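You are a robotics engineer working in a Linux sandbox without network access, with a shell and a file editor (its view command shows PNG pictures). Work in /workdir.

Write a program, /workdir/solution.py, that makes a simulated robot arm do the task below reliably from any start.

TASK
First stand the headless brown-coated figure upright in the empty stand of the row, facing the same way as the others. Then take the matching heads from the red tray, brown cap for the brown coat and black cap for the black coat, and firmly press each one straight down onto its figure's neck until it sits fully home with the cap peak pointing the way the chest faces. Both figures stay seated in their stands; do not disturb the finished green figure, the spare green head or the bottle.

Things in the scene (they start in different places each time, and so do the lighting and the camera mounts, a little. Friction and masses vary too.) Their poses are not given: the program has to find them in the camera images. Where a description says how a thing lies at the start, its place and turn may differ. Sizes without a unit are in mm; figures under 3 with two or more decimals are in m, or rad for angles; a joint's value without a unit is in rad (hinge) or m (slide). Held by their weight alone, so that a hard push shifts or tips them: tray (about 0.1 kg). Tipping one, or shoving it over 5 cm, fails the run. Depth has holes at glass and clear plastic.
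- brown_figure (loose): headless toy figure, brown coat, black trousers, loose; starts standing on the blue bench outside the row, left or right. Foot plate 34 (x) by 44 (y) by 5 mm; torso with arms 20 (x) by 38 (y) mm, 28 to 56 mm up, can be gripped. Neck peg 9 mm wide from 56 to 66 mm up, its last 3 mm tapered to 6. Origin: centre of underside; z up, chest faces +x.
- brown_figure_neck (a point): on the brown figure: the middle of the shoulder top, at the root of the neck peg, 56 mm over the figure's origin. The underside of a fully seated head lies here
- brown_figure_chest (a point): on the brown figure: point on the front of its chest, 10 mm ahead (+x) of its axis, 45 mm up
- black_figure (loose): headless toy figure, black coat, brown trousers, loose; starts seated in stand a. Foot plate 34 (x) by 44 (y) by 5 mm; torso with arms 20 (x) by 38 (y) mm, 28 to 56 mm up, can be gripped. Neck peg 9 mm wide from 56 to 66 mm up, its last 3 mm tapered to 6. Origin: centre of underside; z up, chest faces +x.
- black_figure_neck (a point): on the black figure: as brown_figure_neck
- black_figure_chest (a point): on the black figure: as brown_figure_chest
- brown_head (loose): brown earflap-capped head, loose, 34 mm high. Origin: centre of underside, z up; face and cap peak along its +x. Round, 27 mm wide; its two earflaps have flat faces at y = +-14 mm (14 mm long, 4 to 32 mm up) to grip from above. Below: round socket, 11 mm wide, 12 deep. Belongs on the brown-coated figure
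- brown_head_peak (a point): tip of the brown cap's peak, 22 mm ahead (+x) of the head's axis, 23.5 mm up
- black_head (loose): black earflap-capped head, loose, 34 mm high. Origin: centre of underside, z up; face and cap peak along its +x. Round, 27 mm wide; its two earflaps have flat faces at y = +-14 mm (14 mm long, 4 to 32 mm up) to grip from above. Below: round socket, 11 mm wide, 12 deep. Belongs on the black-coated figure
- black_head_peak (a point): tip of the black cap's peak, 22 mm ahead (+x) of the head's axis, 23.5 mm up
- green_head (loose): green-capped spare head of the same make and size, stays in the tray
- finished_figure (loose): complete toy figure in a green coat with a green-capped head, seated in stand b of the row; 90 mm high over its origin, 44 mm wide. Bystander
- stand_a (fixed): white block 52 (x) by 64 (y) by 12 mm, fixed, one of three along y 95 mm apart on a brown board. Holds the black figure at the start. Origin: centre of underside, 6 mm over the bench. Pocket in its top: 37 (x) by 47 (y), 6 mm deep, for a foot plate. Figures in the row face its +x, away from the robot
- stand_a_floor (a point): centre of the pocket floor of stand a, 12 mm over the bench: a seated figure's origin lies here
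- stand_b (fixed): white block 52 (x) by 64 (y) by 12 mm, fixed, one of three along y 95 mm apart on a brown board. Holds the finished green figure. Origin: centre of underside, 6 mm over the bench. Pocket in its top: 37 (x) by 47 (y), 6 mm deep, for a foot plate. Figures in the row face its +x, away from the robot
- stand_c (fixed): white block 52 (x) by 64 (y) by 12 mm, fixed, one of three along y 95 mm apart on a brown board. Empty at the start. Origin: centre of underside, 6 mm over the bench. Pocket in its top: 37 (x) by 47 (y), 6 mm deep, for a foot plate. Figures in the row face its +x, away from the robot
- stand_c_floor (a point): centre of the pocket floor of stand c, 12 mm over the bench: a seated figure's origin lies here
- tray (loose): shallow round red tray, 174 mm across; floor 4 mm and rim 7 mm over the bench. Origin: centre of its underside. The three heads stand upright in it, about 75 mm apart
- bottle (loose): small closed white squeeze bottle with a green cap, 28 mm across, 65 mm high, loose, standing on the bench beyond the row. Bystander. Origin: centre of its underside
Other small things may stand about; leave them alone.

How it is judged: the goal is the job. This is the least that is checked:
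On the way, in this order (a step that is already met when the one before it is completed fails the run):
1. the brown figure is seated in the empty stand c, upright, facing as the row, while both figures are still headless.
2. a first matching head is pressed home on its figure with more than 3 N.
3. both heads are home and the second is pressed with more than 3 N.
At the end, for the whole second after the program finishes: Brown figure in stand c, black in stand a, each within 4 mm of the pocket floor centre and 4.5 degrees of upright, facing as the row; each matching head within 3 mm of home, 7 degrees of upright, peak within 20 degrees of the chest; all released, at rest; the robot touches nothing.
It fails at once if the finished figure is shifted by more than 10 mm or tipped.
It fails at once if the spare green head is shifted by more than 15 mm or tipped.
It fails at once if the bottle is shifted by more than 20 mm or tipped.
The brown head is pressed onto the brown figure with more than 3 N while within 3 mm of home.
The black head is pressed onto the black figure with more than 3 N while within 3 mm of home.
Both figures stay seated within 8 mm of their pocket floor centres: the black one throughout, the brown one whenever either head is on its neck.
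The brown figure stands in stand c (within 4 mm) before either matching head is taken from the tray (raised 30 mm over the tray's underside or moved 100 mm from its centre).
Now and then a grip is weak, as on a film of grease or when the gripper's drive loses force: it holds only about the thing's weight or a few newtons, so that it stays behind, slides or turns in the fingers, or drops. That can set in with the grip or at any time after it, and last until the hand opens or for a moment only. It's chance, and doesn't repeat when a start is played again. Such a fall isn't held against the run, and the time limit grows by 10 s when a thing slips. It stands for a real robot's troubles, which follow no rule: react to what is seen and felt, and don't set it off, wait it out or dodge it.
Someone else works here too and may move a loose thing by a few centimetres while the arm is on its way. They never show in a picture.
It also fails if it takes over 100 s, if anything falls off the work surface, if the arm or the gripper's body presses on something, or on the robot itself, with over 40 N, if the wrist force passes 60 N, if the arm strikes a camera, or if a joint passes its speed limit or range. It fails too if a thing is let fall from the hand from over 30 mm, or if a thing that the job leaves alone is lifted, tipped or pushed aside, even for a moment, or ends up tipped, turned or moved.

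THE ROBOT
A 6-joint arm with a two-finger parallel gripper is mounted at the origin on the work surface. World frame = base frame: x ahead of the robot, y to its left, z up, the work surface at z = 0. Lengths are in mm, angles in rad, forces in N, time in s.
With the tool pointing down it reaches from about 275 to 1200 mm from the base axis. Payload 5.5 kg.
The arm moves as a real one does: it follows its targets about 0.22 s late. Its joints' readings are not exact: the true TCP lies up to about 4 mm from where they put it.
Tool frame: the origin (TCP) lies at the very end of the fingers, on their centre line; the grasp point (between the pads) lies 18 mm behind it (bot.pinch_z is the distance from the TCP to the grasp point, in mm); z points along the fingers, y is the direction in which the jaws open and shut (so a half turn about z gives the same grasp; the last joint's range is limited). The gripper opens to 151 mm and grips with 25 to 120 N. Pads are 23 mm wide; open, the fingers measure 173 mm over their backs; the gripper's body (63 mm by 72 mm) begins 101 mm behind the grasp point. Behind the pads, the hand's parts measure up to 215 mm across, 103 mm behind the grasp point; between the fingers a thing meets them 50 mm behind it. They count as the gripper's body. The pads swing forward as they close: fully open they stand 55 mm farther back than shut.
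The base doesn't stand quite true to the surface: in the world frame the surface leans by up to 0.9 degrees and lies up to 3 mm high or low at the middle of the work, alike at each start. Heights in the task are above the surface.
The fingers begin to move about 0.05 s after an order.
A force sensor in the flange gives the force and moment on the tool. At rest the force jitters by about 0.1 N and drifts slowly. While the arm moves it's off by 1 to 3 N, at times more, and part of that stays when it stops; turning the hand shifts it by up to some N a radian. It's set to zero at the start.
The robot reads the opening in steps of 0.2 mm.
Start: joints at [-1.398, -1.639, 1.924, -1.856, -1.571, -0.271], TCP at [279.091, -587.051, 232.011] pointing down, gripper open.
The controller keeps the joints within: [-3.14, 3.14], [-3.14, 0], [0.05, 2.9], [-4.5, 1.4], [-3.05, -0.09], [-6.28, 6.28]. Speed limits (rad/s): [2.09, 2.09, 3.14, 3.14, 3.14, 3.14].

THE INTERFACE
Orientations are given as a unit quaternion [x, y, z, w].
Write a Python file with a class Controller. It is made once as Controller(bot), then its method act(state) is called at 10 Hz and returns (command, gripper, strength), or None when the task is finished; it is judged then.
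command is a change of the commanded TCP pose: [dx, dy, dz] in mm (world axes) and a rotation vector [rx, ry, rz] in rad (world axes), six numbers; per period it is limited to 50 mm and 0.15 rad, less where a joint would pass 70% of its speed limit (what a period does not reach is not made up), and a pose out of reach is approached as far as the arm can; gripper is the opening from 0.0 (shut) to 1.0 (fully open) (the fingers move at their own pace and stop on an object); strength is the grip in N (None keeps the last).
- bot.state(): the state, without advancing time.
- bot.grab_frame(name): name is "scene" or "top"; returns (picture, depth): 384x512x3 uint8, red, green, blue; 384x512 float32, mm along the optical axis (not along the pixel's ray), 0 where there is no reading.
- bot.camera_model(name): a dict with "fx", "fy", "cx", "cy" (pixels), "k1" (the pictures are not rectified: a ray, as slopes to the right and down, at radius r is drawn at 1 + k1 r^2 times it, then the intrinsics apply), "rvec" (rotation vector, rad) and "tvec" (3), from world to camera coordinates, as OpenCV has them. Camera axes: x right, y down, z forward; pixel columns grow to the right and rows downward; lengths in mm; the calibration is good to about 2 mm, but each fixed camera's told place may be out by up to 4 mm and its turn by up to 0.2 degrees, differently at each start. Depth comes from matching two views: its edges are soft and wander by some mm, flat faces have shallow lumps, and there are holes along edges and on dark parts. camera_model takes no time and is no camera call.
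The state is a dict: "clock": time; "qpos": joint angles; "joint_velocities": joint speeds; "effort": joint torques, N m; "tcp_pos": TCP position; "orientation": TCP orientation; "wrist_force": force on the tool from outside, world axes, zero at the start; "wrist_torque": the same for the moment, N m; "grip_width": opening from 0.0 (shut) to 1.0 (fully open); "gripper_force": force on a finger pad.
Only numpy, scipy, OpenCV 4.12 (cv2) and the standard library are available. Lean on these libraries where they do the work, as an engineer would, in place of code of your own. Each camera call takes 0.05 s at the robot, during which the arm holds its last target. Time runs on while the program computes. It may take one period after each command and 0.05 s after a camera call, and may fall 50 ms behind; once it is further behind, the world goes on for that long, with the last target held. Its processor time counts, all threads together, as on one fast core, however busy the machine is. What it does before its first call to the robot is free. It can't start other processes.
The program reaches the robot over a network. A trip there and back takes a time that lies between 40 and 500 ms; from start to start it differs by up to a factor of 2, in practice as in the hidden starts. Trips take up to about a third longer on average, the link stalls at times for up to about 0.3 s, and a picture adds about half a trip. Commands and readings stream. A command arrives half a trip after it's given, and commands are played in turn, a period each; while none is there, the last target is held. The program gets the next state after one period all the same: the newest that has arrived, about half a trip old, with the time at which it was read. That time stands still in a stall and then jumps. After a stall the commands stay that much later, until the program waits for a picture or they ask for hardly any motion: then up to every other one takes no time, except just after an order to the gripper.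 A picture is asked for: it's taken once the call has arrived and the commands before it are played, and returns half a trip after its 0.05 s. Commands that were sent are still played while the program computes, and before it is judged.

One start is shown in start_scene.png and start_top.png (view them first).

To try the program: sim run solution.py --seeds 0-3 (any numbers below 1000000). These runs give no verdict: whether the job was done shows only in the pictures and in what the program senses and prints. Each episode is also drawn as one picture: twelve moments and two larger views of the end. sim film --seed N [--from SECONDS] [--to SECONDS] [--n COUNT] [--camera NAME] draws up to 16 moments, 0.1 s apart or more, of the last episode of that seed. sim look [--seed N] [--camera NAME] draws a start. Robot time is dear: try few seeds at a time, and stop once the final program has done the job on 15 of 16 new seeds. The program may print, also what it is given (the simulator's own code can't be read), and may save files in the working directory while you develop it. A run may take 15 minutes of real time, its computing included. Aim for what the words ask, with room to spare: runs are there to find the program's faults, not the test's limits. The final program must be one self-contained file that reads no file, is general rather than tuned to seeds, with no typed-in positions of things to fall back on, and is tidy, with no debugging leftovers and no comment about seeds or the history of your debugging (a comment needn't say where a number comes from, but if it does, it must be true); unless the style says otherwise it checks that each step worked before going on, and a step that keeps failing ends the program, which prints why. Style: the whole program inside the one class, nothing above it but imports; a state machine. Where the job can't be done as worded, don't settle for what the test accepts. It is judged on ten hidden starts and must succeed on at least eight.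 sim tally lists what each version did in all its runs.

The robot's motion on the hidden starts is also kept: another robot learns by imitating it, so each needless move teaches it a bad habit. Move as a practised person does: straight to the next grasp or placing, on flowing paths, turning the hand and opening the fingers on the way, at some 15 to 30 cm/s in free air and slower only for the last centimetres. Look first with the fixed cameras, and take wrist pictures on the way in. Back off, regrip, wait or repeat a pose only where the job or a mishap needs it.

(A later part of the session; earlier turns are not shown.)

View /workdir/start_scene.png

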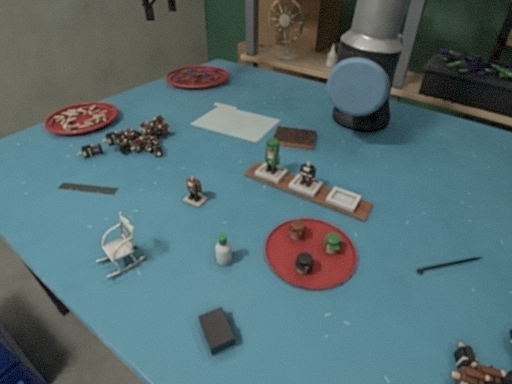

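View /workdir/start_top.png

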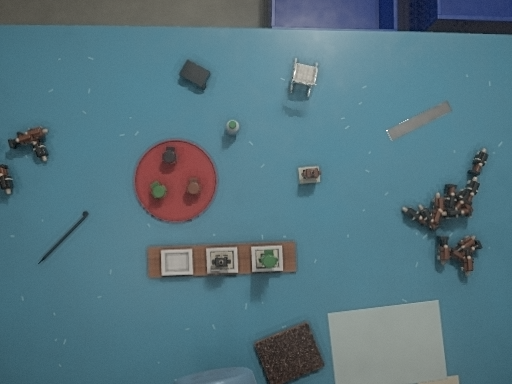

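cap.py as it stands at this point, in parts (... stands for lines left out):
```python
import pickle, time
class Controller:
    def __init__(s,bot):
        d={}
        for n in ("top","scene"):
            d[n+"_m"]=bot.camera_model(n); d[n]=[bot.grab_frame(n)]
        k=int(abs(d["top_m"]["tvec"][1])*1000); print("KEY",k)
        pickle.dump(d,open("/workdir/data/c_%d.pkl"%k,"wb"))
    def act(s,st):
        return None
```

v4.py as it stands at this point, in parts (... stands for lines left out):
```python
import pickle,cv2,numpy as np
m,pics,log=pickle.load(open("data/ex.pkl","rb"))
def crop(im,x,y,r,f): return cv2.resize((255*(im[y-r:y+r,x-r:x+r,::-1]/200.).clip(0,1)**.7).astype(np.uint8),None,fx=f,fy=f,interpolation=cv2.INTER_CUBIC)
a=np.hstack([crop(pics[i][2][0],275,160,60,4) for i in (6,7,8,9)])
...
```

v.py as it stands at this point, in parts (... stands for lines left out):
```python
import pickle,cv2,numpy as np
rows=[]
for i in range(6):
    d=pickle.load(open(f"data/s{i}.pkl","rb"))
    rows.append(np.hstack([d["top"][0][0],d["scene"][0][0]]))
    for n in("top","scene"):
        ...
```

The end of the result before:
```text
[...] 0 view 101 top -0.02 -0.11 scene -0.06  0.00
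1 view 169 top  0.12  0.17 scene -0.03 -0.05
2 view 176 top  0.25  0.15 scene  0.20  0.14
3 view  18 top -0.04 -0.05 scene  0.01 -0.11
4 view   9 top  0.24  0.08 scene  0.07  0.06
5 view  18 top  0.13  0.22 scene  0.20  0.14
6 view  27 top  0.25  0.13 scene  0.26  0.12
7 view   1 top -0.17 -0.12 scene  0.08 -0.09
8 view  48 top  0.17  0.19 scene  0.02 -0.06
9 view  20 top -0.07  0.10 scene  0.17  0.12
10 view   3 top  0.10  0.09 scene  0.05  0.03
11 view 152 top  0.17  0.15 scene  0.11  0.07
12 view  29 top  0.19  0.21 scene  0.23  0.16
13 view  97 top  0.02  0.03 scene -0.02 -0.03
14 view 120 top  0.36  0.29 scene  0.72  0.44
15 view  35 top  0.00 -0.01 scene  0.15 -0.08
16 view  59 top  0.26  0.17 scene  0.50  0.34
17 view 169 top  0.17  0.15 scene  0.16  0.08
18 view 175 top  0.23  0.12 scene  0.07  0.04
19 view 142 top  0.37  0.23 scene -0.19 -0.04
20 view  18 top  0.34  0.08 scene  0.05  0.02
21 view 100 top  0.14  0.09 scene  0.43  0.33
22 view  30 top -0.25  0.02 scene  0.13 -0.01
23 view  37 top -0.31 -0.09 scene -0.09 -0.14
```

```bash
cd /workdir; python3 - <<'E'
s=open("t6.py").read()
a=s.index("best=tot(P)");b=s.index("for i,(c,T,S,p,q,v)")
s=s[:a]+"P.update(tx=9,ty=12.5,tz=29,bx=1.3,b0=45,b1=53,ly=7.5,f0=-6.5,f1=10.5,fw=5,fh=10.5,lx=4,lw=3.5,ax=4,a0=30,a1=53)\nims=[]\n"+s[b:]
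s=s.replace("    F=shape(c,P)\n","    F=shape(c,P);F[0].layer=0\n")
s+='''    if 55<v<125:
        r=[]
        for sh,x in((T,p),(S,q)):
            u,w=c.project(sh.cam,x[:3]+[0,0,20]).astype(int);r.append(sh.rgb[w-18:w+18,u-18:u+18])
            for k in(0,np.pi): r.append(c.fit(sh,F,[x+[0,0,0,k]],c.SLIDE,rounds=2)[0].pic[1])
        ims.append([r])
sheet(ims,z=300)
'''
open("t6.py","w").write(s)
E
export OMP_NUM_THREADS=1 OPENBLAS_NUM_THREADS=1; python3 t6.py
```

View /workdir/a.png

```text
0 view 101 top  0.06 -0.02 scene  0.06  0.09
1 view 169 top  0.16  0.09 scene  0.05 -0.02
2 view 176 top  0.06  0.03 scene  0.13  0.10
3 view  18 top  0.01  0.04 scene  0.03 -0.02
4 view   9 top  0.15  0.08 scene  0.07  0.04
5 view  18 top  0.11  0.15 scene  0.15  0.07
6 view  27 top  0.17  0.07 scene  0.16  0.07
7 view   1 top -0.08 -0.01 scene  0.08  0.06
8 view  48 top  0.07  0.08 scene  0.07  0.04
9 view  20 top -0.08  0.07 scene  0.14  0.10
10 view   3 top  0.03  0.04 scene  0.03 -0.03
11 view 152 top  0.13  0.07 scene  0.12  0.09
12 view  29 top  0.11  0.14 scene  0.21  0.12
13 view  97 top -0.05 -0.02 scene -0.16 -0.09
14 view 120 top  0.20  0.19 scene  0.42  0.31
15 view  35 top  0.04  0.04 scene  0.13  0.02
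16 view  59 top  0.09  0.04 scene  0.38  0.20
17 view 169 top  0.15  0.14 scene  0.09  0.08
18 view 175 top  0.16  0.05 scene  0.06  0.05
19 view 142 top  0.25  0.11 scene  0.14 -0.00
20 view  18 top  0.15  0.00 scene  0.09  0.04
21 view 100 top  0.10  0.08 scene  0.31  0.23
22 view  30 top -0.09  0.06 scene  0.11  0.03
23 view  37 top -0.13 -0.02 scene  0.06 -0.04
```

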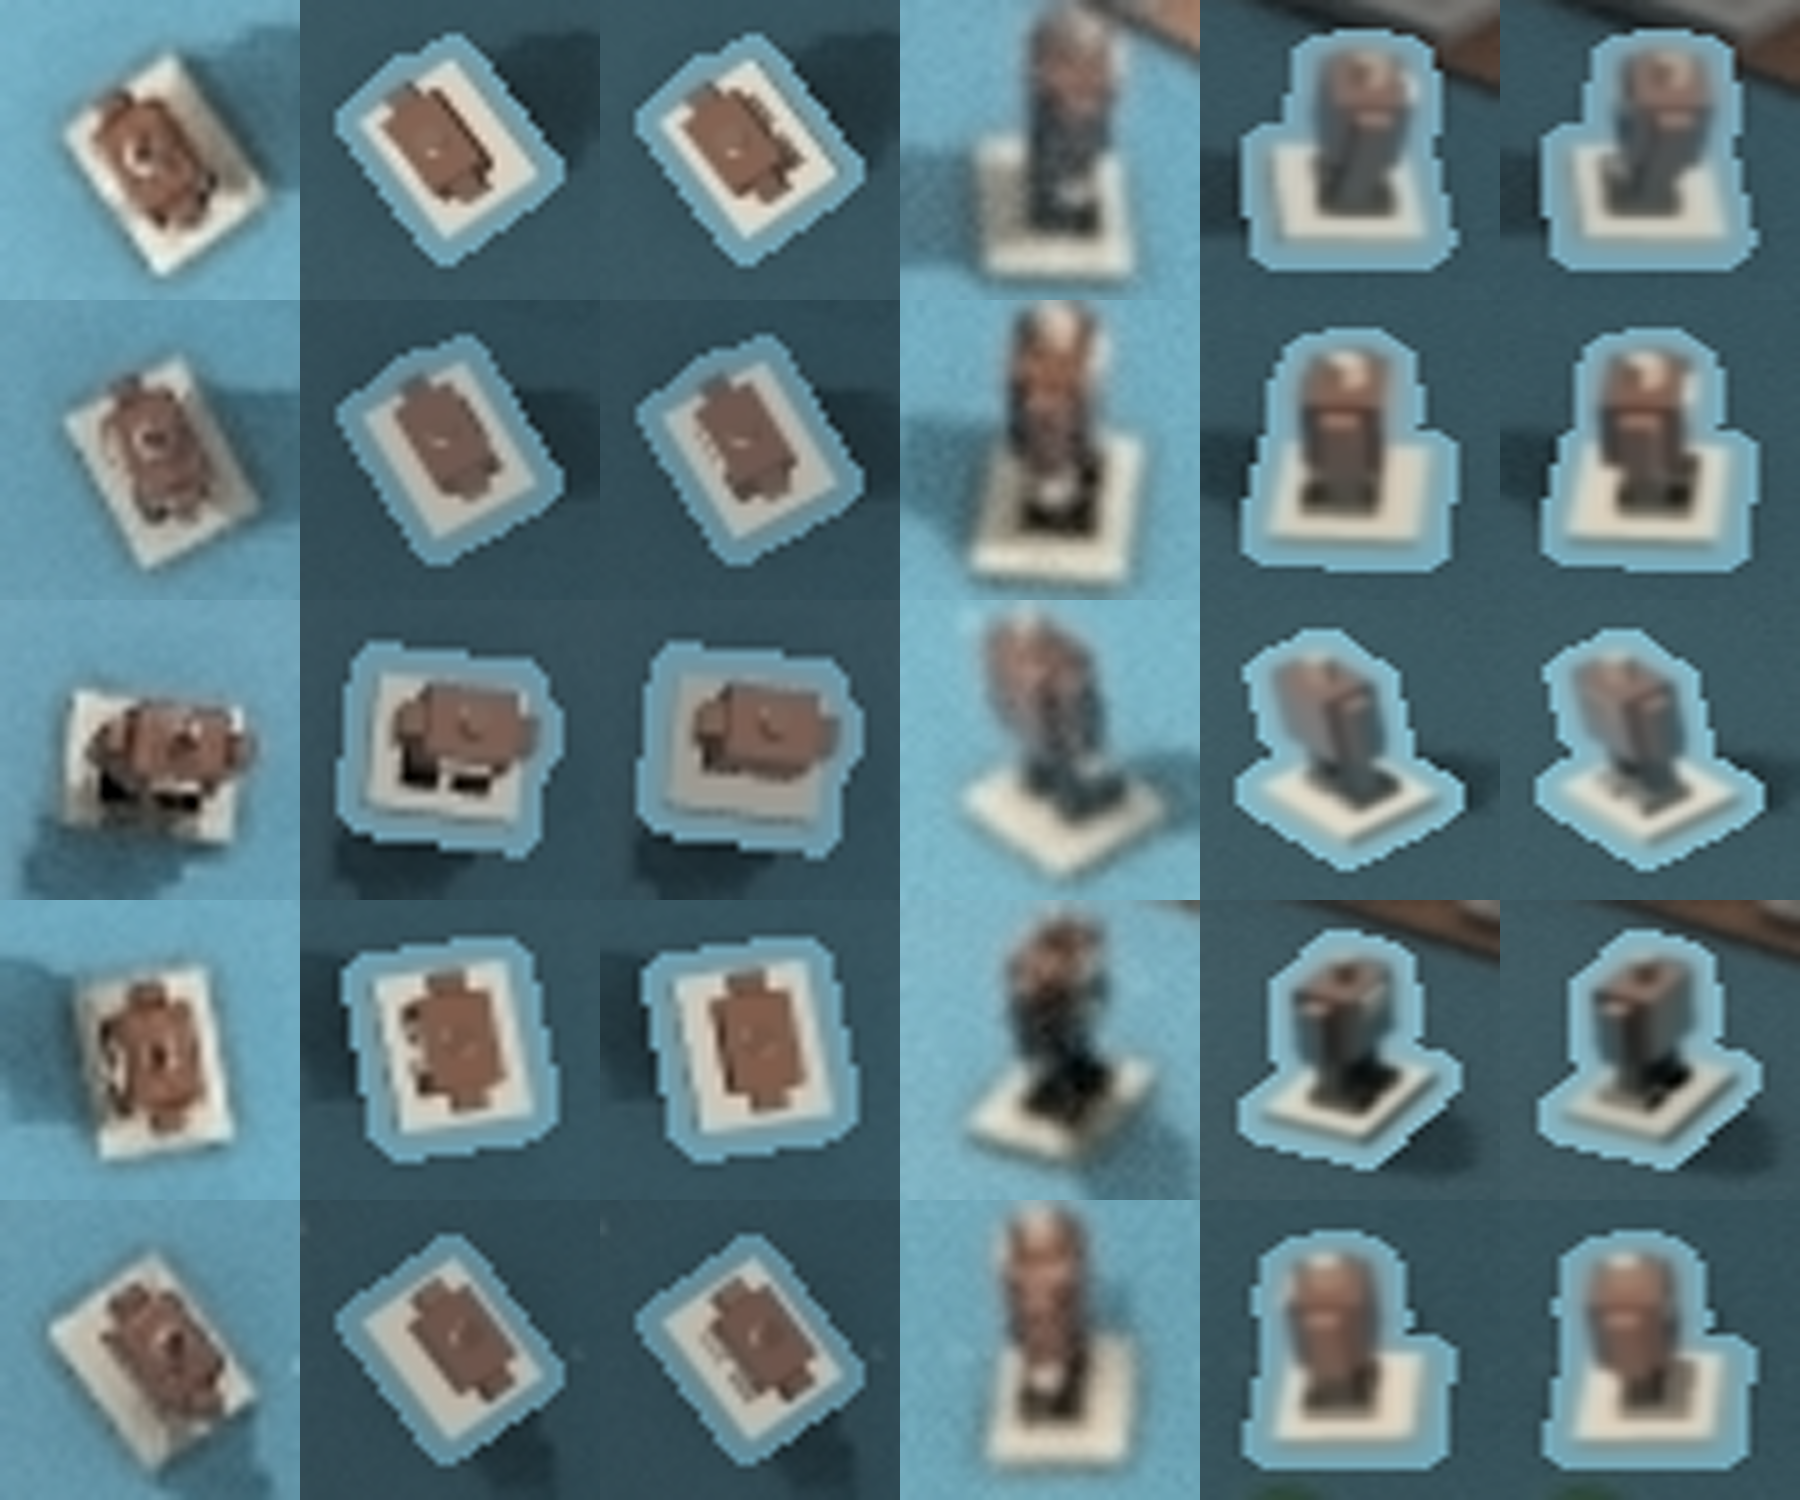

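```bash
cd /workdir; cat > solution.py <<'E'
from collections import Counter
from types import SimpleNamespace

import cv2
import numpy as np
from scipy import linalg, ndimage
from scipy.spatial.transform import Rotation


class Controller:
    """Stands the brown figure in the empty stand, then presses the two matching heads home.

    Each of the three things goes through the same states:

        survey -> choose -> approach -> grasp -> carry -> align -> insert -> release -> check
                    ^                                                                     |
                    +---------------------------------------------------------------------+

    with `relocate` and `regrip` for mishaps. A state is a generator that sets the hand's target,
    yields once per period and returns the next state.

    All poses are (x, y, z, yaw) in the bench frame: z = 0 is the bench, and x and y are as the top
    camera has them. Things are located by drawing their shapes and fitting them to the pictures.
    The arm's readings are off from that frame by more than the fits' play, so the offset is
    estimated along the way from where the scene camera sees the fingers and the held foot plate.
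    """

    # Robot and motion
    PERIOD, FULL_OPENING, OPENING, STRENGTH = 0.1, 151.0, 52.0, 40.0
    SPEED, LIFT_SPEED, TURN_RATE, RAMP = 280.0, 200.0, 1.4, 0.4
    HAND_RADIUS = 42.0
    TOUCH, PRESS = 4.0, 9.0
    TRIES = 6

    # The scene: heights over the bench, and nominal colours (red, green, blue), which the fits adapt
    WORK_CENTRE = np.array([560.0, 0.0])
    TRAY_FLOOR, POCKET_FLOOR, POCKET_RIM, NECK, PEG_TIP = 4.0, 12.0, 18.0, 68.0, 78.0
    BLUE, WOOD, RED = (81, 122, 137), (115, 82, 60), (140, 62, 60)
    WHITE, CREAM, SKIN, BADGE, PAD = (180, 176, 170), (165, 160, 145), (170, 150, 125), (215, 215, 195), (60, 68, 72)
    CLOTH = {"brown": (108, 78, 62), "black": (56, 57, 57), "green": (72, 118, 72)}

    # Pictures are compared in four channels: brightness, two colour differences and height
    TO_YCC = np.array([[0.299, 0.587, 0.114], [0.5, -0.419, -0.081], [-0.169, -0.331, 0.5]])
    BLUR = {"top": (0.4, 2.0, 2.0, 1.2), "scene": (0.7, 2.0, 2.0, 1.0)}
    NOISE = {"top": np.array([10, 2.5, 2.5, 5]), "scene": np.array([10, 2.5, 2.5, 7])}
    FACE_SPREAD = np.array([12.0, 2.0, 2.0, 1.5])
    SLIDE, RISE, TURN = [(0.7, 0, 0, 0), (0, 0.7, 0, 0)], [(0, 0, 0.7, 0)], [(0, 0, 0, 0.06)]

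    def __init__(self, bot):
        self.bot = bot
        self.cameras = {name: self.make_camera(name) for name in ("top", "scene")}
        self.now = bot.state()
        self.sent_pos = np.array(self.now["tcp_pos"], float)
        self.sent_rot = Rotation.from_quat(self.now["orientation"])
        self.bench_rot = self.bench_shift = self.target = self.job = None
        self.opening = self.FULL_OPENING
        self.things, self.clutter, self.jobs = {}, [], []
        # Estimate: the arm's offset (2) and its gradient (4), then the held figure's shift along
        # the pads and its error in height.
        self.estimate = np.zeros(8)
        self.covariance = np.diag(np.square([5, 5, 0.002, 0.002, 0.002, 0.002, 1, 1]))
        self.visits = Counter()
        self.steps = self.survey()

    def act(self, state):
        self.now = state
        while self.steps is not None:
            try:
                next(self.steps)
                return self.command(), self.opening / self.FULL_OPENING, self.STRENGTH
            except StopIteration as end:
                self.enter(end.value)
        return None

    def enter(self, state):
        self.steps = None
        if state is not None:
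            step = state.__name__, self.job.name if self.job else "the start"
            self.visits[step] += 1
            if self.visits[step] > self.TRIES:
                self.stop("step '%s' keeps failing for the %s" % step)
            else:
                self.steps = state()

    def report(self, text):
        print(f"{self.now['clock']:5.1f} s: {text}")

    def stop(self, reason):
        self.report("stopped: " + reason)

    # ------------------------------------------------------------------ states

    def survey(self):
        """Find everything in both fixed cameras."""
        top, scene = self.look("top"), self.look("scene")
        self.bench_rot, self.bench_shift = self.bench_pose(np.mean([self.level(top), self.level(scene)], 0))
        self.target = self.hand()
        blobs = self.blobs(top, self.WORK_CENTRE, 700)
        missing = self.find_row(top, blobs) or self.find_heads(top, blobs) or self.find_figure(top, blobs)
        if missing:
            yield
            return self.stop(f"cannot find {missing}")
        self.register(scene, blobs)
        self.tell_facing(top, scene)
        self.backdrop = scene
        self.clutter = [blob for blob in blobs
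                        if all(self.apart(blob.xy, thing.pose) > 25 for thing in self.things.values() if thing.height)]
        self.jobs = [self.make_job(name, scene) for name in ("brown figure", "brown head", "black head")]
        return self.choose

    def choose(self):
        """The figure comes first, then the heads, the nearer one first."""
        if not self.jobs:
            yield
            return self.report("done")
        self.job = min(self.jobs, key=lambda job: (job.is_head, self.apart(job.thing.pose, self.target)))
        return self.approach

    def approach(self):
        """Come in over the thing, and see that it is still there and where the fingers really are."""
        job, pose = self.job, self.job.thing.pose
        self.opening = self.OPENING
        yaw = self.grasp_yaw(pose[3] + job.grasp_turn, self.wrap(self.seat()[3] - pose[3]))
        yield from self.travel(self.told(np.r_[pose[:2], pose[2] + job.thing.height + 32, yaw]))
        yield from self.wait(1)
        shot = self.look("scene")
        if self.has_moved(shot):
            self.report(f"the {job.name} has been moved")
            return self.relocate
        self.sight_fingers(shot)
        return self.grasp

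    def grasp(self):
        job, pose = self.job, self.job.thing.pose
        yield from self.slide(self.told(np.r_[pose[:2], pose[2] + job.grasp_height, self.target[3]]))
        yield from self.wait(1)
        if not (yield from self.close()):
            self.report(f"missed the {job.name}")
            return self.relocate
        hand = self.hand()
        job.hang = hand[2] - pose[2]
        job.turn = job.grasp_turn + np.pi * round((hand[3] - pose[3] - job.grasp_turn) / np.pi)
        if job.is_head:
            job.shift = (pose - hand)[:2] @ self.axis(hand[3]) - self.offset(hand) @ self.axis(hand[3])
        else:
            self.forget(6, 4.0)
            self.sight_plate(self.look("scene"), standing=True)
        return self.carry

    def carry(self):
        goal = self.over_seat(self.job.hover)
        for _ in self.travel(goal, self.job.hang):
            if not self.holding():
                self.report(f"lost the {self.job.name}")
                return self.relocate
            yield
        return self.align

    def align(self):
        """Look at the held thing over its seat."""
        job = self.job
        yield from self.wait(2)
        shot = self.look("scene")
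        if not self.holding():
            self.report(f"lost the {job.name}")
            return self.relocate
        self.rest_force = self.now["wrist_force"][2]
        if job.is_head:
            self.sight_head(shot)
        else:
            self.forget(7, 0.6)
            self.sight_plate(shot)
        return self.insert

    def insert(self):
        """Feel down into the pocket or onto the peg; if it lands on the edge, try close by."""
        job = self.job
        step = 2.8 if job.is_head else 1.8
        ring = [step * self.axis(self.seat()[3] + np.radians(a)) for a in (0, 180, 60, 240, 120, 300)]
        for nudge in [np.zeros(2)] + ring + [1.8 * r for r in ring]:
            yield from self.slide(self.over_seat(job.entry + 2.5) + np.r_[nudge, 0, 0])
            height = yield from self.feel_down()
            self.report(f"contact {height} {self.now['wrist_force'] - self.rest_force * np.eye(3)[2]}")  #DBG
            if not self.holding():
                self.report(f"lost the {job.name}")
                return self.relocate
            if height is None:
                self.report(f"the {job.name} slides in the fingers")
                return self.regrip
            if height < job.home + 0.6 * (job.entry - job.home):
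                job.nudge = nudge
                return self.press if job.is_head else self.set_down
            self.report(f"the {job.name} landed on the edge")
            yield from self.slide(np.r_[self.target[:2], height + job.hang + 2, self.target[3]])
        return self.stop(f"the {job.name} does not go in")

    def set_down(self):
        """The figure stands on the pocket floor, which tells its height and roughly its place."""
        job, hand = self.job, self.hand()
        self.observe(np.eye(8)[7], job.home - (hand[2] - job.hang), 0.3)
        rows, seat = self.held_rows(hand), self.seat()
        for row, error in zip(rows, (seat - hand)[:2]):
            self.observe(row, error, 1.0)
        place = np.clip((hand[:2] + rows @ self.estimate - seat[:2]) @ self.turn(seat[3])[:2, :2], -1.5, 1.5)
        job.thing.pose = seat + self.turn(seat[3], 4) @ np.r_[place, 0, 0]
        self.report(f"placed {place} est {self.estimate}")  #DBG
        yield
        return self.release

    def press(self):
        job = self.job
        while self.push() < self.PRESS:
            z = self.hand()[2]
            if z - job.hang < job.home - 4:
                self.report(f"the {job.name} slides in the fingers")
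                return self.regrip
            self.target[2] = min(self.target[2], z - 1.0)
            yield
        self.report(f"pressed the {job.name} home with {self.push():.0f} N")
        job.thing.pose = self.seat()
        return self.release

    def regrip(self):
        """Let go of the thing where it rests in its seat and take a fresh hold."""
        job = self.job
        job.thing.pose = self.seat()
        self.opening = job.width + 10
        yield from self.wait(3)
        if not job.is_head:
            return self.release
        yield from self.slide(np.r_[self.target[:2], job.home + job.grasp_height, self.target[3]])
        if not (yield from self.close()):
            return self.relocate
        job.hang = self.hand()[2] - job.home
        return self.press

    def release(self):
        self.opening = self.OPENING
        self.target[2] = self.hand()[2]
        yield from self.wait(2)
        thing = self.job.thing
        yield from self.slide(np.r_[self.target[:2], thing.pose[2] + thing.height + 35, self.target[3]])
        return self.check

    def check(self):
        """See that the thing sits in its seat, and that the figure faces the right way."""
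        job, thing = self.job, self.job.thing
        yield
        shot = self.look("scene")
        seen = self.fit(shot, thing.parts, thing.pose, self.sideways(thing.pose) + self.RISE,
                        self.others(job.name), self.backdrop if job.is_head else None)[0]
        self.report(f"check {seen.pose - thing.pose} {seen.cost:.2f} {self.badge_contrast(shot, thing.pose):.0f}")  #DBG
        self.jobs.remove(job)
        return self.choose

    def relocate(self):
        """Open, stand aside so that the top camera sees the thing, and find it again."""
        job = self.job
        self.opening = self.OPENING
        yield from self.wait(2)
        camera, last = self.cameras["top"].pos[:2], self.target[:2].copy()
        aside = camera + (last + (-40, -150) - camera) / 1.9
        aside[1] = min(aside[1], last[1] - 70)
        yield from self.slide(np.r_[last, max(self.target[2], 110), self.target[3]])
        yield from self.travel(np.r_[aside, 150, self.target[3]])
        yield from self.wait(2)
        top, scene = self.look("top"), self.look("scene")
        blobs = self.blobs(top, self.WORK_CENTRE, 700, ceiling=115)
        missing = self.find_heads(top, blobs) if job.is_head else self.find_figure(top, blobs)
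        if missing:
            return self.stop(f"cannot find {missing}")
        if not job.is_head:
            self.tell_facing(top, scene)
        job.thing, job.last_seen = self.things[job.name], scene
        return self.approach

    # ------------------------------------------------------------------ the job in hand

    def make_job(self, name, shot):
        """A head is held by its earflaps, the figure by chest and back. `entry` is the height at
        which the thing can catch on its seat, `hang` how far it reaches below the fingertips."""
        job = SimpleNamespace(name=name, thing=self.things[name], is_head=name.endswith("head"), last_seen=shot,
                              hang=0.0, turn=0.0, shift=0.0)
        if job.is_head:
            job.width, job.grasp_height, job.grasp_turn = 28.0, 11.0, 0.0
            job.hover, job.entry, job.home = 100.0, self.PEG_TIP, self.NECK
        else:
            job.width, job.grasp_height, job.grasp_turn = 20.0, 31.0, np.pi / 2
            job.hover, job.entry, job.home = 52.0, self.POCKET_RIM, self.POCKET_FLOOR
        return job

    def seat(self):
        """The pose in which the thing belongs."""
        job = self.job
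        base = self.things[job.name.replace("head", "figure") if job.is_head else "brown stand"].pose
        return np.r_[base[:2], job.home, base[3]]

    def over_seat(self, height):
        """The target that holds the thing over its seat with its underside at `height`."""
        job, seat = self.job, self.seat()
        yaw = self.target[3] + self.wrap(seat[3] + job.turn - self.target[3])
        shift = job.shift if job.is_head else self.estimate[6]
        return self.told(np.r_[seat[:2] - shift * self.axis(yaw), height + job.hang, yaw])

    def grasp_yaw(self, yaw, then):
        """Of the grasps half a turn apart, the nearest that leaves the last joint room to turn on."""
        turns = (yaw - self.target[3]) % np.pi + np.pi * np.arange(-2, 2)
        joint = self.now["qpos"][5] - turns
        turns = turns[np.maximum(np.abs(joint), np.abs(joint - then)) < 4.6]
        return self.target[3] + turns[np.argmin(np.abs(turns))]

    def width(self):
        return self.now["grip_width"] * self.FULL_OPENING

    def holding(self):
        return abs(self.width() - self.job.width + 1) < 4

    def push(self):
        return self.now["wrist_force"][2] - self.rest_force

    def close(self):
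        """Shut the fingers and tell whether they have the thing; a limp grip is taken afresh."""
        for _ in range(3):
            self.opening, since = 0.0, self.now["clock"]
            firm = 0
            while firm < 2 and self.now["clock"] < since + 1.5:
                yield
                firm = firm + 1 if self.now["gripper_force"] > 0.6 * self.STRENGTH else 0
            if firm or not self.holding():
                break
            self.report(f"the grip on the {self.job.name} is limp")
            self.opening = self.job.width + 12
            yield from self.wait(4)
        return self.holding()

    def feel_down(self):
        """Lower the thing until it meets something; return its underside's height there, or None.

        The readings come late, so the force is bounded by how far the target may run ahead of
        them, and that is least at the heights where contact is expected."""
        job = self.job
        while self.holding():
            height = self.hand()[2] - job.hang
            if self.push() > self.TOUCH and height < job.hover - 10:
                return height
            if height < job.home - 3.5:
                break
            expected = job.entry if height > job.entry - 0.7 else job.home
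            lowest = max(height - 2.8, min(expected, height) - 1.2) + job.hang
            self.target[2] = np.clip(lowest, self.target[2] - 1.2, self.target[2])
            yield
        return None

    # ------------------------------------------------------------------ motion

    @staticmethod
    def wrap(angle):
        return (angle + np.pi) % (2 * np.pi) - np.pi

    @staticmethod
    def axis(yaw):
        return np.array([np.cos(yaw), np.sin(yaw)])

    @staticmethod
    def apart(a, b):
        return np.hypot(a[0] - b[0], a[1] - b[1])

    @staticmethod
    def turn(yaw, size=3):
        matrix = np.eye(size)
        matrix[:2, :2] = (np.cos(yaw), -np.sin(yaw)), (np.sin(yaw), np.cos(yaw))
        return matrix

    def hand(self):
        """The fingertips' pose by the arm's readings."""
        x, y, _ = self.bench_rot.T @ Rotation.from_quat(self.now["orientation"]).as_matrix()[:, 0]
        return np.r_[self.bench_rot.T @ (self.now["tcp_pos"] - self.bench_shift), np.arctan2(y, x)] \
            if self.target is None else \
            np.r_[self.bench_rot.T @ (self.now["tcp_pos"] - self.bench_shift),
                  self.target[3] + self.wrap(np.arctan2(y, x) - self.target[3])]

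    def command(self):
        """The step from the pose last sent to the target, with the fingers square to the bench."""
        pos = self.bench_rot @ self.target[:3] + self.bench_shift
        rot = Rotation.from_matrix(self.bench_rot @ self.turn(self.target[3]) @ np.diag([1, -1, -1]))
        step = np.r_[pos - self.sent_pos, (rot * self.sent_rot.inv()).as_rotvec()]
        self.sent_pos, self.sent_rot = pos, rot
        return step

    def wait(self, periods):
        for _ in range(periods):
            yield

    def progress(self, t, duration):
        """0 to 1 over `duration`, at a steady rate between smooth ramps."""
        ramp = min(self.RAMP, duration / 2)
        t = np.clip(t, 0, duration)

        def ramped(s):
            r = np.clip(s, 0, ramp)
            return r / 2 - ramp / (2 * np.pi) * np.sin(np.pi * r / ramp) + np.maximum(s - ramp, 0)

        return (ramped(t) - ramped(t - (duration - ramp))) / (duration - ramp)

    def duration(self, at_full_speed):
        """How long a move takes with its ramps."""
        if at_full_speed > self.RAMP:
            return at_full_speed + self.RAMP
        return max(2 * np.sqrt(at_full_speed * self.RAMP), self.PERIOD)

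    def follow(self, path):
        for pose in path:
            self.target = pose.copy()
            yield

    def slide(self, goal):
        """A short straight move; any sideways part of it is over in the first half."""
        start = self.target
        total = self.duration(np.linalg.norm((goal - start)[:3]) / (0.7 * self.LIFT_SPEED))
        t = np.linspace(0, total, int(np.ceil(total / self.PERIOD)) + 1)[1:]
        early, whole = self.progress(t, 0.6 * total), self.progress(t, total)
        yield from self.follow(start + np.c_[early, early, whole, early] * (goal - start))

    def travel(self, goal, hang=0.0):
        """Move to `goal` on the lowest and roundest arch that clears everything on the bench."""
        start = self.target
        held = self.job.thing if hang else None
        obstacles = np.array(
            [(*thing.pose[:2], thing.radius, thing.pose[2] + thing.height)
             for thing in self.things.values() if thing.height and thing is not held]
            + [(*blob.xy, blob.radius + 25, blob.height + 10) for blob in self.clutter])
        across = self.duration(max(self.apart(start, goal) / self.SPEED, abs(goal[3] - start[3]) / self.TURN_RATE))
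        for extra, delay in [(e, d) for e in range(0, 121, 15) for d in (0.3, 0.5, 0.7, 0.9)]:
            peak = max(start[2], goal[2], hang + 45) + extra
            up, down = (self.duration((peak - end[2]) / self.LIFT_SPEED) for end in (start, goal))
            total = max(delay * (up + down) + across, up + down)
            t = np.linspace(0, total, 3 * int(np.ceil(total / self.PERIOD)) + 1)
            path = start + np.outer(self.progress(t - delay * up, total - delay * (up + down)), goal - start)
            path[:, 2] = start[2] + (peak - start[2]) * self.progress(t, up) \
                - (peak - goal[2]) * self.progress(t - total + down, down)
            moving = path[np.minimum(self.apart(path.T, start), self.apart(path.T, goal)) > 3, :, None]
            near = self.apart(moving.transpose(1, 0, 2), obstacles.T) < obstacles[:, 2] + self.HAND_RADIUS
            if not (near & (moving[:, 2] - hang < obstacles[:, 3] + 15)).any():
                break
        yield from self.follow(path[3::3])

    # ------------------------------------------------------------------ the arm's offset

    def offset_rows(self, pose):
        """How the arm's offset at a place follows from the estimate."""
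        x, y = pose[:2] - self.WORK_CENTRE
        return np.array([[1, 0, x, y, 0, 0, 0, 0], [0, 1, 0, 0, x, y, 0, 0]])

    def held_rows(self, hand):
        """The same for the held figure, which may sit off centre along the pads."""
        return self.offset_rows(hand) + np.outer(self.axis(hand[3]), np.eye(8)[6])

    def offset(self, pose):
        return self.offset_rows(pose) @ self.estimate

    def told(self, pose):
        """What to tell the arm so that the fingertips really come to `pose`."""
        return pose - np.r_[self.offset(pose), 0, 0]

    def observe(self, row, value, noise):
        """Kalman update of the estimate with one measurement."""
        spread = row @ self.covariance @ row + noise ** 2
        surprise = value - row @ self.estimate
        self.report(f"   obs {value:.2f} surprise {surprise:.2f} sd {spread ** .5:.2f}")  #DBG
        gain = self.covariance @ row / spread
        self.estimate = self.estimate + gain * surprise
        self.covariance = self.covariance - np.outer(gain, gain) * spread

    def forget(self, index, spread):
        self.estimate[index] = self.covariance[index] = self.covariance[:, index] = 0
        self.covariance[index, index] = spread ** 2

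    def sideways(self, pose):
        """The level direction across the scene camera's view, as a direction for a fit."""
        x, y = (self.cameras["scene"].pos - pose[:3])[:2]
        return [0.7 * np.array([-y, x, 0, 0]) / np.hypot(x, y)]

    def sight_fingers(self, shot):
        hand = self.hand()
        across = self.sideways(hand)[0] / 0.7
        guess = hand + np.r_[self.offset(hand), 0, 3][:4] * (1, 1, 1, 0) + (0, 0, 4, 0)
        unsure = self.covariance[1, 1] > 9
        starts = [guess + k * across for k in ((-5, 0, 5) if unsure else (0,))]
        seen = self.fit(shot, self.pad_shape(self.width()), starts, self.sideways(hand) + self.RISE,
                        backdrop=self.backdrop, below=25)[0]
        self.report(f"fingers {seen.pose - hand} {seen.cost:.2f}")  #DBG
        self.observe(across[:2] @ self.offset_rows(hand), across @ (seen.pose - hand), 0.5)

    def sight_plate(self, shot, standing=False):
        """Locate the held figure by its foot plate."""
        job, hand = self.job, self.hand()
        rows = self.held_rows(hand)
        guess = hand + np.r_[rows @ self.estimate, -job.hang, -job.turn]
        across = self.sideways(guess)[0] / 0.7
        toward = np.array([across[1], -across[0], 0, 0])
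        fingers = (self.pad_shape(self.width()), hand + np.r_[self.offset(hand), 0, 0])
        starts = [guess + k * toward for k in (-4, 0, 4)]
        if standing:
            seen = self.fit(shot, job.thing.parts, starts, self.SLIDE, self.others(job.name) + [fingers], below=8)[0]
        else:
            seen = self.fit(shot, job.thing.parts, starts, self.SLIDE, [fingers], self.backdrop, below=8)[0]
            ray = guess[:3] - shot.cam.pos
            rows = rows - np.outer(ray[:2] / ray[2], np.eye(8)[7])
        self.report(f"plate {seen.pose - guess} {seen.cost:.2f}")  #DBG
        for direction, noise in ((across, 0.35), (toward, 0.55)):
            self.observe(direction[:2] @ rows, direction @ (seen.pose - hand), noise)

    def sight_head(self, shot):
        job, hand = self.job, self.hand()
        tips = hand + np.r_[self.offset(hand), 0, 0]
        guess = tips + np.r_[job.shift * self.axis(hand[3]), -job.hang, -job.turn]
        seen = self.fit(shot, job.thing.parts, guess, self.sideways(guess) + self.RISE,
                        [(self.pad_shape(self.width()), tips)], self.backdrop)[0]
        self.report(f"head {seen.pose - guess} {seen.cost:.2f} shift {job.shift:.1f}")  #DBG

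    # ------------------------------------------------------------------ finding things

    def put(self, name, parts, pose, radius=0.0, height=0.0):
        self.things[name] = SimpleNamespace(parts=parts, pose=pose, radius=radius, height=height)

    def others(self, name):
        return [(thing.parts, thing.pose) for key, thing in self.things.items() if key != name]

    def blobs(self, shot, centre, radius, ceiling=130.0):
        """Everything that rises over the stands' rims within `radius` of `centre`."""
        points = self.cloud(shot).reshape(-1, 3)
        inside = np.flatnonzero((points[:, 2] > 24) & (points[:, 2] < ceiling))
        inside = inside[self.apart(points[inside].T, centre) < radius]
        points, rgb = points[inside], shot.rgb.reshape(-1, 3)[inside]
        cell = ((points[:, :2] - centre + radius) / 4).astype(int)
        grid = np.zeros((int(radius / 2) + 2,) * 2, bool)
        grid[cell[:, 0], cell[:, 1]] = True
        labels = ndimage.label(grid, np.ones((3, 3)))[0][cell[:, 0], cell[:, 1]]
        found = []
        for label in np.flatnonzero(np.bincount(labels, minlength=1) >= 30):
            p, colour = points[labels == label], rgb[labels == label]
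            height = np.percentile(p[:, 2], 85)
            top = p[:, 2] > height - 7
            r, g, b = np.median(colour[top], 0)
            kind = "green" if g > 1.13 * max(r, b) else "brown" if r > g + 15 else "black" if g < 110 else "pale"
            xy = p[top, :2].mean(0)
            found.append(SimpleNamespace(xy=xy, height=height, kind=kind, points=p,
                                         radius=np.percentile(self.apart(p.T, xy), 97)))
        return found

    def find_row(self, shot, blobs):
        """The board, its three stands and the figures in them. Returns what is missing, if anything."""
        raised = cv2.medianBlur(self.cloud(shot)[..., 2].copy(), 5)
        white = np.float32((shot.rgb.min(2) > 0.8 * shot.rgb.max(2)) & (raised > 8) & (raised < 26))
        grid = np.dstack(np.meshgrid(*[np.arange(-440, 440, 4.0) + c for c in self.WORK_CENTRE], indexing="ij"))
        pixels = self.project(shot.cam, np.dstack([grid, np.full(grid.shape[:2], self.POCKET_RIM)]))
        plan = cv2.remap(white, np.float32(pixels), None, cv2.INTER_LINEAR)
        offsets = np.dstack(np.meshgrid(*[np.arange(-148, 149, 4.0)] * 2, indexing="ij"))
        best = (0,)
        for yaw in np.radians(np.arange(-30, 31, 3)):
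            x, y = np.abs(offsets @ self.turn(yaw, 2)).transpose(2, 0, 1)
            y = np.minimum(y, np.abs(y - 95))
            block = (x < 26) & (y < 32)
            kernel = 1.0 * (block & ((x > 14) | (y > 20))) - 0.5 * (~block & (x < 40) & (y < 48))
            _, score, _, (col, row) = cv2.minMaxLoc(cv2.filter2D(plan, -1, kernel) / kernel.clip(0).sum())
            best = max(best, (score, *grid[row, col], 0, yaw))
        if best[0] < 0.4:
            return "the row of stands"
        board = np.array(best[1:])
        places = [board + np.r_[k * self.axis(board[3] + np.pi / 2), 0, 0] for k in (-95, 0, 95)]
        heights = [max([b.height for b in blobs if self.apart(b.xy, place) < 25], default=0) for place in places]
        if not (min(heights) == 0 and 55 < np.median(heights) < 85 < max(heights)):
            return "one empty stand, one headless figure and one finished figure in the row"
        board = self.fit(shot, self.board_shape(), board, self.SLIDE + [(0, 0, 0, 0.005)],
                         [(self.stand_shape(), place) for place in places])[0].pose
        self.put("board", self.board_shape(), board)
        for coat, index in zip(("brown", "black", "green"), np.argsort(heights)):
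            pose, floor = np.r_[places[index][:3], board[3]], (0, 0, self.POCKET_FLOOR, 0)
            figure = [(self.figure_shape(coat), pose + floor)] if heights[index] else []
            pose = self.fit(shot, self.stand_shape(), pose, self.SLIDE, self.others(None) + figure, rounds=7)[0].pose
            self.put(coat + " stand", self.stand_shape(), pose, 36, self.POCKET_RIM)
            if figure:
                self.put(coat + " figure", self.figure_shape(coat), pose + floor, 20, 66)
        green, black = self.things["green figure"], self.things["black figure"]
        self.put("finished head", self.head_shape("green"), green.pose + (0, 0, 56, 0), 20, 34)
        seen = self.fit(shot, black.parts, black.pose, self.SLIDE, self.others("black figure"), rounds=3)[0]
        black.pose = black.pose + np.clip(0.5 * (seen.pose - black.pose), -1.5, 1.5)
        return None

    def find_heads(self, shot, blobs):
        """The tray and the heads that stand in it. Returns what is missing, if anything."""
        red = np.uint8(shot.rgb @ self.TO_YCC[1] > 12)
        heads = [blob for blob in blobs if 32 < blob.height < 45 and blob.radius < 25]
        for outline in cv2.findContours(red, cv2.RETR_EXTERNAL, cv2.CHAIN_APPROX_NONE)[0]:
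            rays = shot.cam.rays[outline[:, 0, 1], outline[:, 0, 0]] @ shot.cam.rot
            rim = shot.cam.pos[:2] + rays[:, :2] * (6 - shot.cam.pos[2]) / rays[:, 2:]
            centre, radius = cv2.minEnclosingCircle(np.float32(rim))
            if abs(radius - 87) < 10 and any(self.apart(blob.xy, centre) < 80 for blob in heads):
                break
        else:
            return "the red tray"
        self.put("tray", self.tray_shape(), self.fit(shot, self.tray_shape(), np.r_[centre, 0, 0], self.SLIDE,
                                                     rounds=3)[0].pose)
        wanted = [job.name for job in self.jobs] or ["brown head", "black head"]
        for cap in ("brown", "black", "green"):
            blob = next((b for b in heads if b.kind == cap and self.apart(b.xy, centre) < 80), None)
            if blob is not None:
                self.put(cap + " head", self.head_shape(cap), self.locate_head(shot, blob, self.TRAY_FLOOR), 20, 34)
            elif cap + " head" in wanted:
                return f"the {cap} head in the tray"
        return None

    def locate_head(self, shot, blob, floor):
        """The peak is told from depth alone, as a shadow can pass for it; the cap's edge then
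        gives the place."""
        parts, free = self.head_shape(blob.kind), self.SLIDE + [(0, 0, 0, 0.1)]
        around = [(self.things["tray"].parts, self.things["tray"].pose)]
        starts = [np.r_[blob.xy, floor, yaw] for yaw in np.arange(6) * np.pi / 3]
        pose = self.fit(shot, parts, starts, free, around, rounds=3, heed=(0, 0, 0, 1.5))[0].pose
        return self.fit(shot, parts, pose, free, around, heed=(1.5, 0.3, 0.3, 1))[0].pose

    def find_figure(self, shot, blobs):
        """The loose brown figure, but for which side is its chest. Returns what is missing, if anything."""
        parts, best = self.figure_shape("brown"), None
        for blob in blobs:
            if blob.kind == "brown" and 50 < blob.height < 64 and blob.radius < 28:
                x, y = np.linalg.eigh(np.cov(blob.points[:, :2].T))[1][:, 0]
                seen = self.fit(shot, parts, np.r_[blob.xy, 0, np.arctan2(y, x)], self.SLIDE + self.TURN,
                                self.others("brown figure"), rounds=8)[0]
                if best is None or seen.cost < best.cost:
                    best = seen
        if best is None:
            return "the brown figure standing on the bench"
        self.put("brown figure", parts, best.pose, 24, 66)
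        return None

    def badge_contrast(self, shot, pose):
        """How much brighter than the coat the place of the chest's pale badge is."""
        def brightness(ys, zs):
            pixels = self.project(shot.cam, self.placed(np.array([(10, y, z) for y in ys for z in zs]), pose))
            return ndimage.map_coordinates(shot.rgb[..., 1], pixels[:, ::-1].T, order=1).mean()

        return max(brightness((-4, 0, 4), (z - 1, z + 1)) for z in (46, 48, 50)) - brightness((-7, 0, 7), (38, 40))

    def tell_facing(self, top, scene):
        """Turn the loose figure's pose the right way round: by the badge if a broad side shows to
        the scene camera, and by the side to which the toes stick out."""
        figure, half = self.things["brown figure"], np.array([0, 0, 0, np.pi])
        view = (scene.cam.pos - figure.pose[:3])[:2]
        squareness = view @ self.axis(figure.pose[3]) / np.linalg.norm(view)
        pose = figure.pose + half * (squareness < 0)
        parts = self.figure_shape("brown")
        parts[0].layer = 0  # the plate counts as ground here, so that a shadow on it is no toe
        evidence = 0.0
        for shot, weight, below in ((scene, 1.0, 20), (top, 0.5, np.inf)):
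            first, second = self.fit(shot, parts, [pose, pose + half], self.SLIDE, below=below, rounds=3)
            evidence += weight * (second.cost - first.cost) * np.cos(first.pose[3] - pose[3])
        if abs(squareness) > 0.55:
            evidence += np.clip((self.badge_contrast(scene, pose) - 16) / 30, -0.4, 0.4)
        self.report(f"facing {squareness:.2f} {evidence:.2f}")  #DBG
        figure.pose = pose + half * (evidence < 0)

    def register(self, scene, blobs):
        """Shift and turn the scene camera until it sees the things where the top camera does."""
        cam, theirs = scene.cam, self.blobs(scene, self.WORK_CENTRE, 450)
        gaps = np.array([b.xy - a.xy for a in blobs for b in theirs if self.apart(a.xy, b.xy) < 20])
        cam.pos = cam.pos - np.r_[np.median(gaps, 0), 0]
        names = "brown stand", "black stand", "green stand", "brown figure", "tray"
        here = np.array([self.things[name].pose[:2] for name in names])
        gaps = np.array([self.fit(scene, self.things[name].parts, self.things[name].pose, self.SLIDE,
                                  self.others(name), rounds=6)[0].pose[:2] for name in names]) - here
        middle = here.mean(0)
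        swirl = (here - middle) @ ((0, 1), (-1, 0))
        design = np.c_[np.tile(np.eye(2), (len(names), 1)), swirl.ravel()]
        weight = np.ones(len(design))
        for _ in range(4):
            solution = np.linalg.solve(design.T * weight @ design + np.diag([0, 0, 150 ** 2]),
                                       design.T * weight @ gaps.ravel())
            weight = 1 / (1 + (gaps.ravel() - design @ solution) ** 2)
        self.report(f"register {solution} {gaps.ravel() - design @ solution}")  #DBG
        back = self.turn(-solution[2])
        cam.pos = back @ (cam.pos - np.r_[middle + solution[:2], 0]) + np.r_[middle, 0]
        cam.rot = cam.rot @ back.T

    def has_moved(self, shot):
        """Whether the scene camera now sees past a good part of where the thing was."""
        before, thing = self.job.last_seen, self.job.thing
        points = self.cloud(before)
        on_thing = (self.apart(points.transpose(2, 0, 1), thing.pose) < thing.radius + 4) \
            & (points[..., 2] > thing.pose[2] + 12) & (points[..., 2] < thing.pose[2] + thing.height + 5)
        change = (shot.depth - before.depth)[on_thing & (shot.depth > 0)]
        self.report(f"moved? {len(change)} {np.mean(change > 8):.2f} {np.mean(abs(change) < 5):.2f}")  #DBG
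        return np.sum(change > 8) > 0.15 * np.sum(change > -8)

E
python3 - <<'E'
s=open("vis.py").read()
a=s.index("    # ------------------------------------------------------------------ cameras");b=s.index("    # ------------------------------------------------------------------ finding things")
t=s[a:b]
c=t.index("    TO_YCC = ");t=t[:c].rstrip()+"\n"
t=t.replace('''    @staticmethod
    def turn(yaw):
        c, s = np.cos(yaw), np.sin(yaw)
        return np.array([[c, -s, 0], [s, c, 0], [0, 0, 1]])

''','')
t=t.replace('''        return SimpleNamespace(cam=self.cameras[name], rgb=picture.astype(np.float32), depth=depth,
                               state=self.bot.state())''','''        self.now = self.bot.state()
        return SimpleNamespace(cam=self.cameras[name], rgb=np.float32(picture), depth=np.float32(depth))''')
a=t.index("        lean, height = np.array([plane[1]");b=t.index("    # ------------------------------------------------------------------ shapes")
t=t[:a]+'''        rot, shift = self.bench_pose(plane)
        shot.cam.rot, shot.cam.pos = shot.cam.rot @ rot, rot.T @ (shot.cam.pos - shift)
        return plane

    def bench_pose(self, plane):
        """The bench frame in the world, from the bench's two slopes and its height."""
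        rot = Rotation.from_rotvec([plane[1], -plane[0], 0]).as_matrix()
        return rot, np.r_[self.WORK_CENTRE, plane[2]] - rot @ np.r_[self.WORK_CENTRE, 0]

'''+t[b:]
t=t.replace("return that frame's pose","return the bench's plane")
a=t.index("        parts = [self.box(-17, 17");b=t.index("    def head_shape")
t=t[:a]+'''        parts = [self.box(-17, 17, -22, 22, 0, 5, self.CREAM, 2),
                 self.box(-9, 9, -12.5, 12.5, 29, 56, cloth, 6),
                 self.box(9, 10.3, -7, 7, 45, 53, self.BADGE, 6),
                 self.disc(4, 56, 65, self.SKIN, 7, corners=8)]
        for y in (-7.5, 7.5):
            parts += [self.box(-6.5, 10.5, y - 5, y + 5, 5, 10.5, self.CLOTH["black"], 4),
                      self.box(-4, 4, y - 3.5, y + 3.5, 10.5, 29, trousers, 5)]
        return parts + [self.box(-4, 4, y - 3, y + 3, 30, 53, cloth, 6) for y in (-16, 16)]

'''+t[b:]
open("solution.py","a").write(t)
E
cat > mk.py <<'E'
# builds the logging variant used for development runs
import sys
s=open("solution.py").read().replace("class Controller:","class Base:")
s+='''

import pickle, time
class Controller(Base):
    def __init__(s,bot):
        np.set_printoptions(precision=2,suppress=True,linewidth=200)
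        s.L=dict(log=[],shots=[],fits=[],models={n:bot.camera_model(n) for n in("top","scene")}); s.name_="survey"; super().__init__(bot)
        s.key=int(abs(s.L["models"]["top"]["tvec"][1])*1000); print("KEY",s.key)
    def enter(s,st):
        s.name_=st.__name__ if st else None; super().enter(st)
    def look(s,n):
        r=super().look(n); s.L["shots"].append((s.name_,s.job and s.job.name,n,np.uint8(r.rgb),r.depth,s.now)); return r
    def fit(s,shot,parts,starts,free,*a,**k):
        r=super().fit(shot,parts,starts,free,*a,**k)
        s.L["fits"].append((s.name_,s.job and s.job.name,len(s.L["shots"])-1,shot.cam.rot,shot.cam.pos,getattr(r[0],"pic",None),(parts,starts,free,[x if not hasattr(x,"rgb") else "backdrop" for x in a],{q:(x if not hasattr(x,"rgb") else "backdrop") for q,x in k.items()}),r[0].pose)); return r
    def act(s,st):
        try: r=super().act(st)
        except Exception:
            import traceback; print(traceback.format_exc()); r=None
        s.L["log"].append((s.name_,s.job and s.job.name,st,None if s.target is None else s.target.copy(),s.opening,s.hand()))
        if r is None: pickle.dump(s.L,open("/workdir/data/r_%d.pkl"%s.key,"wb"))
        return r
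'''
if len(sys.argv)>1: s+=open(sys.argv[1]).read()
open("dev.py","w").write(s)
E
cat > go.sh <<'E'
python3 mk.py $2; sim run dev.py --seeds $1 > o.txt; cat o.txt >> all.txt; grep -v KEY o.txt
python3 - <<'F'
import re,os
for s,k in re.findall(r"seed (\d+): [^\n]*\n(?:(?!\nseed ).)*?KEY (\d+)",open("o.txt").read(),re.S):
    if os.path.exists(f"data/r_{k}.pkl"): os.rename(f"data/r_{k}.pkl",f"data/run{s}.pkl")
F
E
cat > off.py <<'E'
import pickle,numpy as np,time
from solution import Controller
np.set_printoptions(precision=2,suppress=True,linewidth=200)
st=pickle.load(open("data/ex.pkl","rb"))[2][0][0]
class Bot:
    def __init__(s,d): s.d=d
    def camera_model(s,n): return s.d[n+"_m"]
    def grab_frame(s,n): return s.d[n][0]
    def state(s): return st
for i in range(24):
    c=Controller(Bot(pickle.load(open(f"data/s{i}.pkl","rb"))));t=time.process_time();r=c.act(st)
    f=c.things["brown figure"].pose;u=c.cameras["scene"].pos-f[:3]
    print(i,round(time.process_time()-t,2),"view",round(np.degrees(np.arccos(np.cos(f[3]-np.arctan2(u[1],u[0]))))),len(c.clutter))
E
export OMP_NUM_THREADS=1 OPENBLAS_NUM_THREADS=1; python3 off.py
```

```text
  0.0 s: register [-2.73 -2.55  0.  ] [ 0.03 -0.62  0.86  0.5   0.41  0.3  -0.45  0.09 -1.17 -0.36]
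  0.0 s: facing 0.18 -0.07
0 0.75 view 101 9
  0.0 s: register [-2.37 -2.26  0.  ] [ 1.15 -0.29 -0.16  0.32 -0.25 -1.14  0.47  0.16 -0.93  0.36]
  0.0 s: facing -0.98 -0.40
1 0.66 view 168 7
  0.0 s: register [-3.46 -2.88  0.  ] [-0.66 -0.95  1.36 -1.56  0.34  0.47  0.14  0.85 -0.91  0.19]
  0.0 s: facing -1.00 -0.59
2 0.69 view 176 6
  0.0 s: register [-3.24 -1.79  0.  ] [ 0.45  0.53 -0.47  0.22 -0.41 -0.29  0.52 -0.21 -0.05 -0.16]
  0.0 s: facing -0.95 0.48
3 0.68 view 18 9
  0.0 s: register [-2.86 -3.47  0.  ] [ 0.52  0.06  0.47  0.04 -0.14 -0.45 -0.21  1.13 -0.66 -0.24]
  0.0 s: facing -0.99 0.58
4 0.62 view 7 8
  0.0 s: register [-3.64 -4.67  0.  ] [-0.24 -0.98  0.88  0.07  0.53  0.28 -0.27 -0.26 -0.67  2.06]
  0.0 s: facing -0.95 0.69
5 0.61 view 18 8
  0.0 s: register [-2.79 -3.12 -0.  ] [ 0.66  0.99 -0.11 -0.2   0.25 -0.42 -0.09  0.14 -0.83 -0.09]
  0.0 s: facing -0.88 0.63
6 0.66 view 28 8
  0.0 s: register [-4.25 -4.49 -0.  ] [ 0.72  0.03  0.06 -0.22 -1.02 -0.19  1.46  0.36 -1.01  0.04]
  0.0 s: facing -1.00 0.59
7 0.68 view 1 9
  0.0 s: register [-2.75 -3.04  0.  ] [-0.64  0.47  0.78  0.08 -0.21 -0.65 -0.09 -1.38  0.28  0.98]
  0.0 s: facing -0.68 0.49
8 0.64 view 47 9
  0.0 s: register [-3.01 -1.29  0.  ] [ 0.46  0.16 -0.09 -0.41 -0.26 -0.12  0.4   0.34 -0.49  0.01]
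  0.0 s: facing -0.94 0.52
9 0.66 view 20 8
  0.0 s: register [-3.72 -0.43  0.  ] [-1.11 -0.62  0.27  0.35  1.18  0.24  0.32  0.55 -1.4  -1.19]
  0.0 s: facing -1.00 0.49
10 0.66 view 2 8
  0.0 s: register [-3.03 -1.61  0.  ] [ 0.35 -0.48 -0.58  0.06  0.39  1.06  0.03 -1.15 -0.27  0.39]
  0.0 s: facing -0.88 -0.58
11 0.63 view 152 10
  0.0 s: register [-3.01 -2.07  0.  ] [-0.43 -0.06  0.89 -0.17  0.22  0.45  0.16 -0.14 -1.21 -0.01]
  0.0 s: facing -0.87 0.63
12 0.65 view 29 8
  0.0 s: register [-2.65 -3.01 -0.  ] [-0.62  0.03  0.23 -0.17  0.31  0.11  0.54  1.32 -0.65 -0.73]
  0.0 s: facing -0.12 0.15
13 0.61 view 83 11
  0.0 s: register [-2.97 -2.6  -0.  ] [-0.18 -0.2   1.31  0.17  0.21  0.17 -0.22 -0.74 -0.34  0.39]
  0.0 s: facing -0.50 -0.56
14 0.6 view 120 8
  0.0 s: register [-3.11 -2.99 -0.  ] [-1.17 -0.02  0.74 -0.13  0.47  0.21  0.2   0.36 -1.42 -0.44]
  0.0 s: facing -0.82 0.57
15 0.63 view 35 10
  0.0 s: register [-3.65 -3.51  0.  ] [-0.34  0.43  0.69  0.04 -0.2  -0.34  0.17  0.06 -0.14 -0.16]
  0.0 s: facing -0.52 0.39
16 0.62 view 59 10
  0.0 s: register [-2.68 -2.28  0.  ] [ 0.62 -0.23  1.33 -0.39 -1.44  0.87  0.09  0.67 -1.31 -0.54]
  0.0 s: facing -0.98 -0.53
17 0.65 view 170 11
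  0.0 s: register [-2.61 -1.47 -0.  ] [-0.04  0.01 -0.44  0.26  0.7  -0.17  0.29  0.39 -0.36 -0.58]
  0.0 s: facing -1.00 -0.47
18 0.64 view 175 9
  0.0 s: register [-3.37 -2.37 -0.  ] [ 0.64 -0.23  0.37 -0.83  0.25 -0.02 -0.86  0.27 -0.86  0.72]
  0.0 s: facing -0.78 -0.51
19 0.63 view 141 9
  0.0 s: register [-2.51 -0.77  0.  ] [-0.03  0.62  0.29 -0.84 -0.27 -1.04 -0.41  0.11  2.61  0.58]
  0.0 s: facing -0.95 0.59
20 0.66 view 18 10
  0.0 s: register [-4.14 -3.47  0.  ] [ 0.09  0.24 -1.   -2.5   0.37  0.04  0.19  0.34 -0.08 -0.23]
  0.0 s: facing -0.16 -0.38
21 0.74 view 99 8
  0.0 s: register [-3.85 -2.75  0.  ] [ 1.03  0.13  0.18  0.09 -0.34 -0.17  0.07  0.29 -0.65 -0.36]
  0.0 s: facing -0.87 0.47
22 0.7 view 30 10
  0.0 s: register [-3.68 -0.89  0.  ] [-0.21  0.11  1.95  0.31 -0.17 -0.16  0.46 -0.82 -0.73  0.3 ]
  0.0 s: facing -0.80 0.40
23 0.66 view 37 10
```

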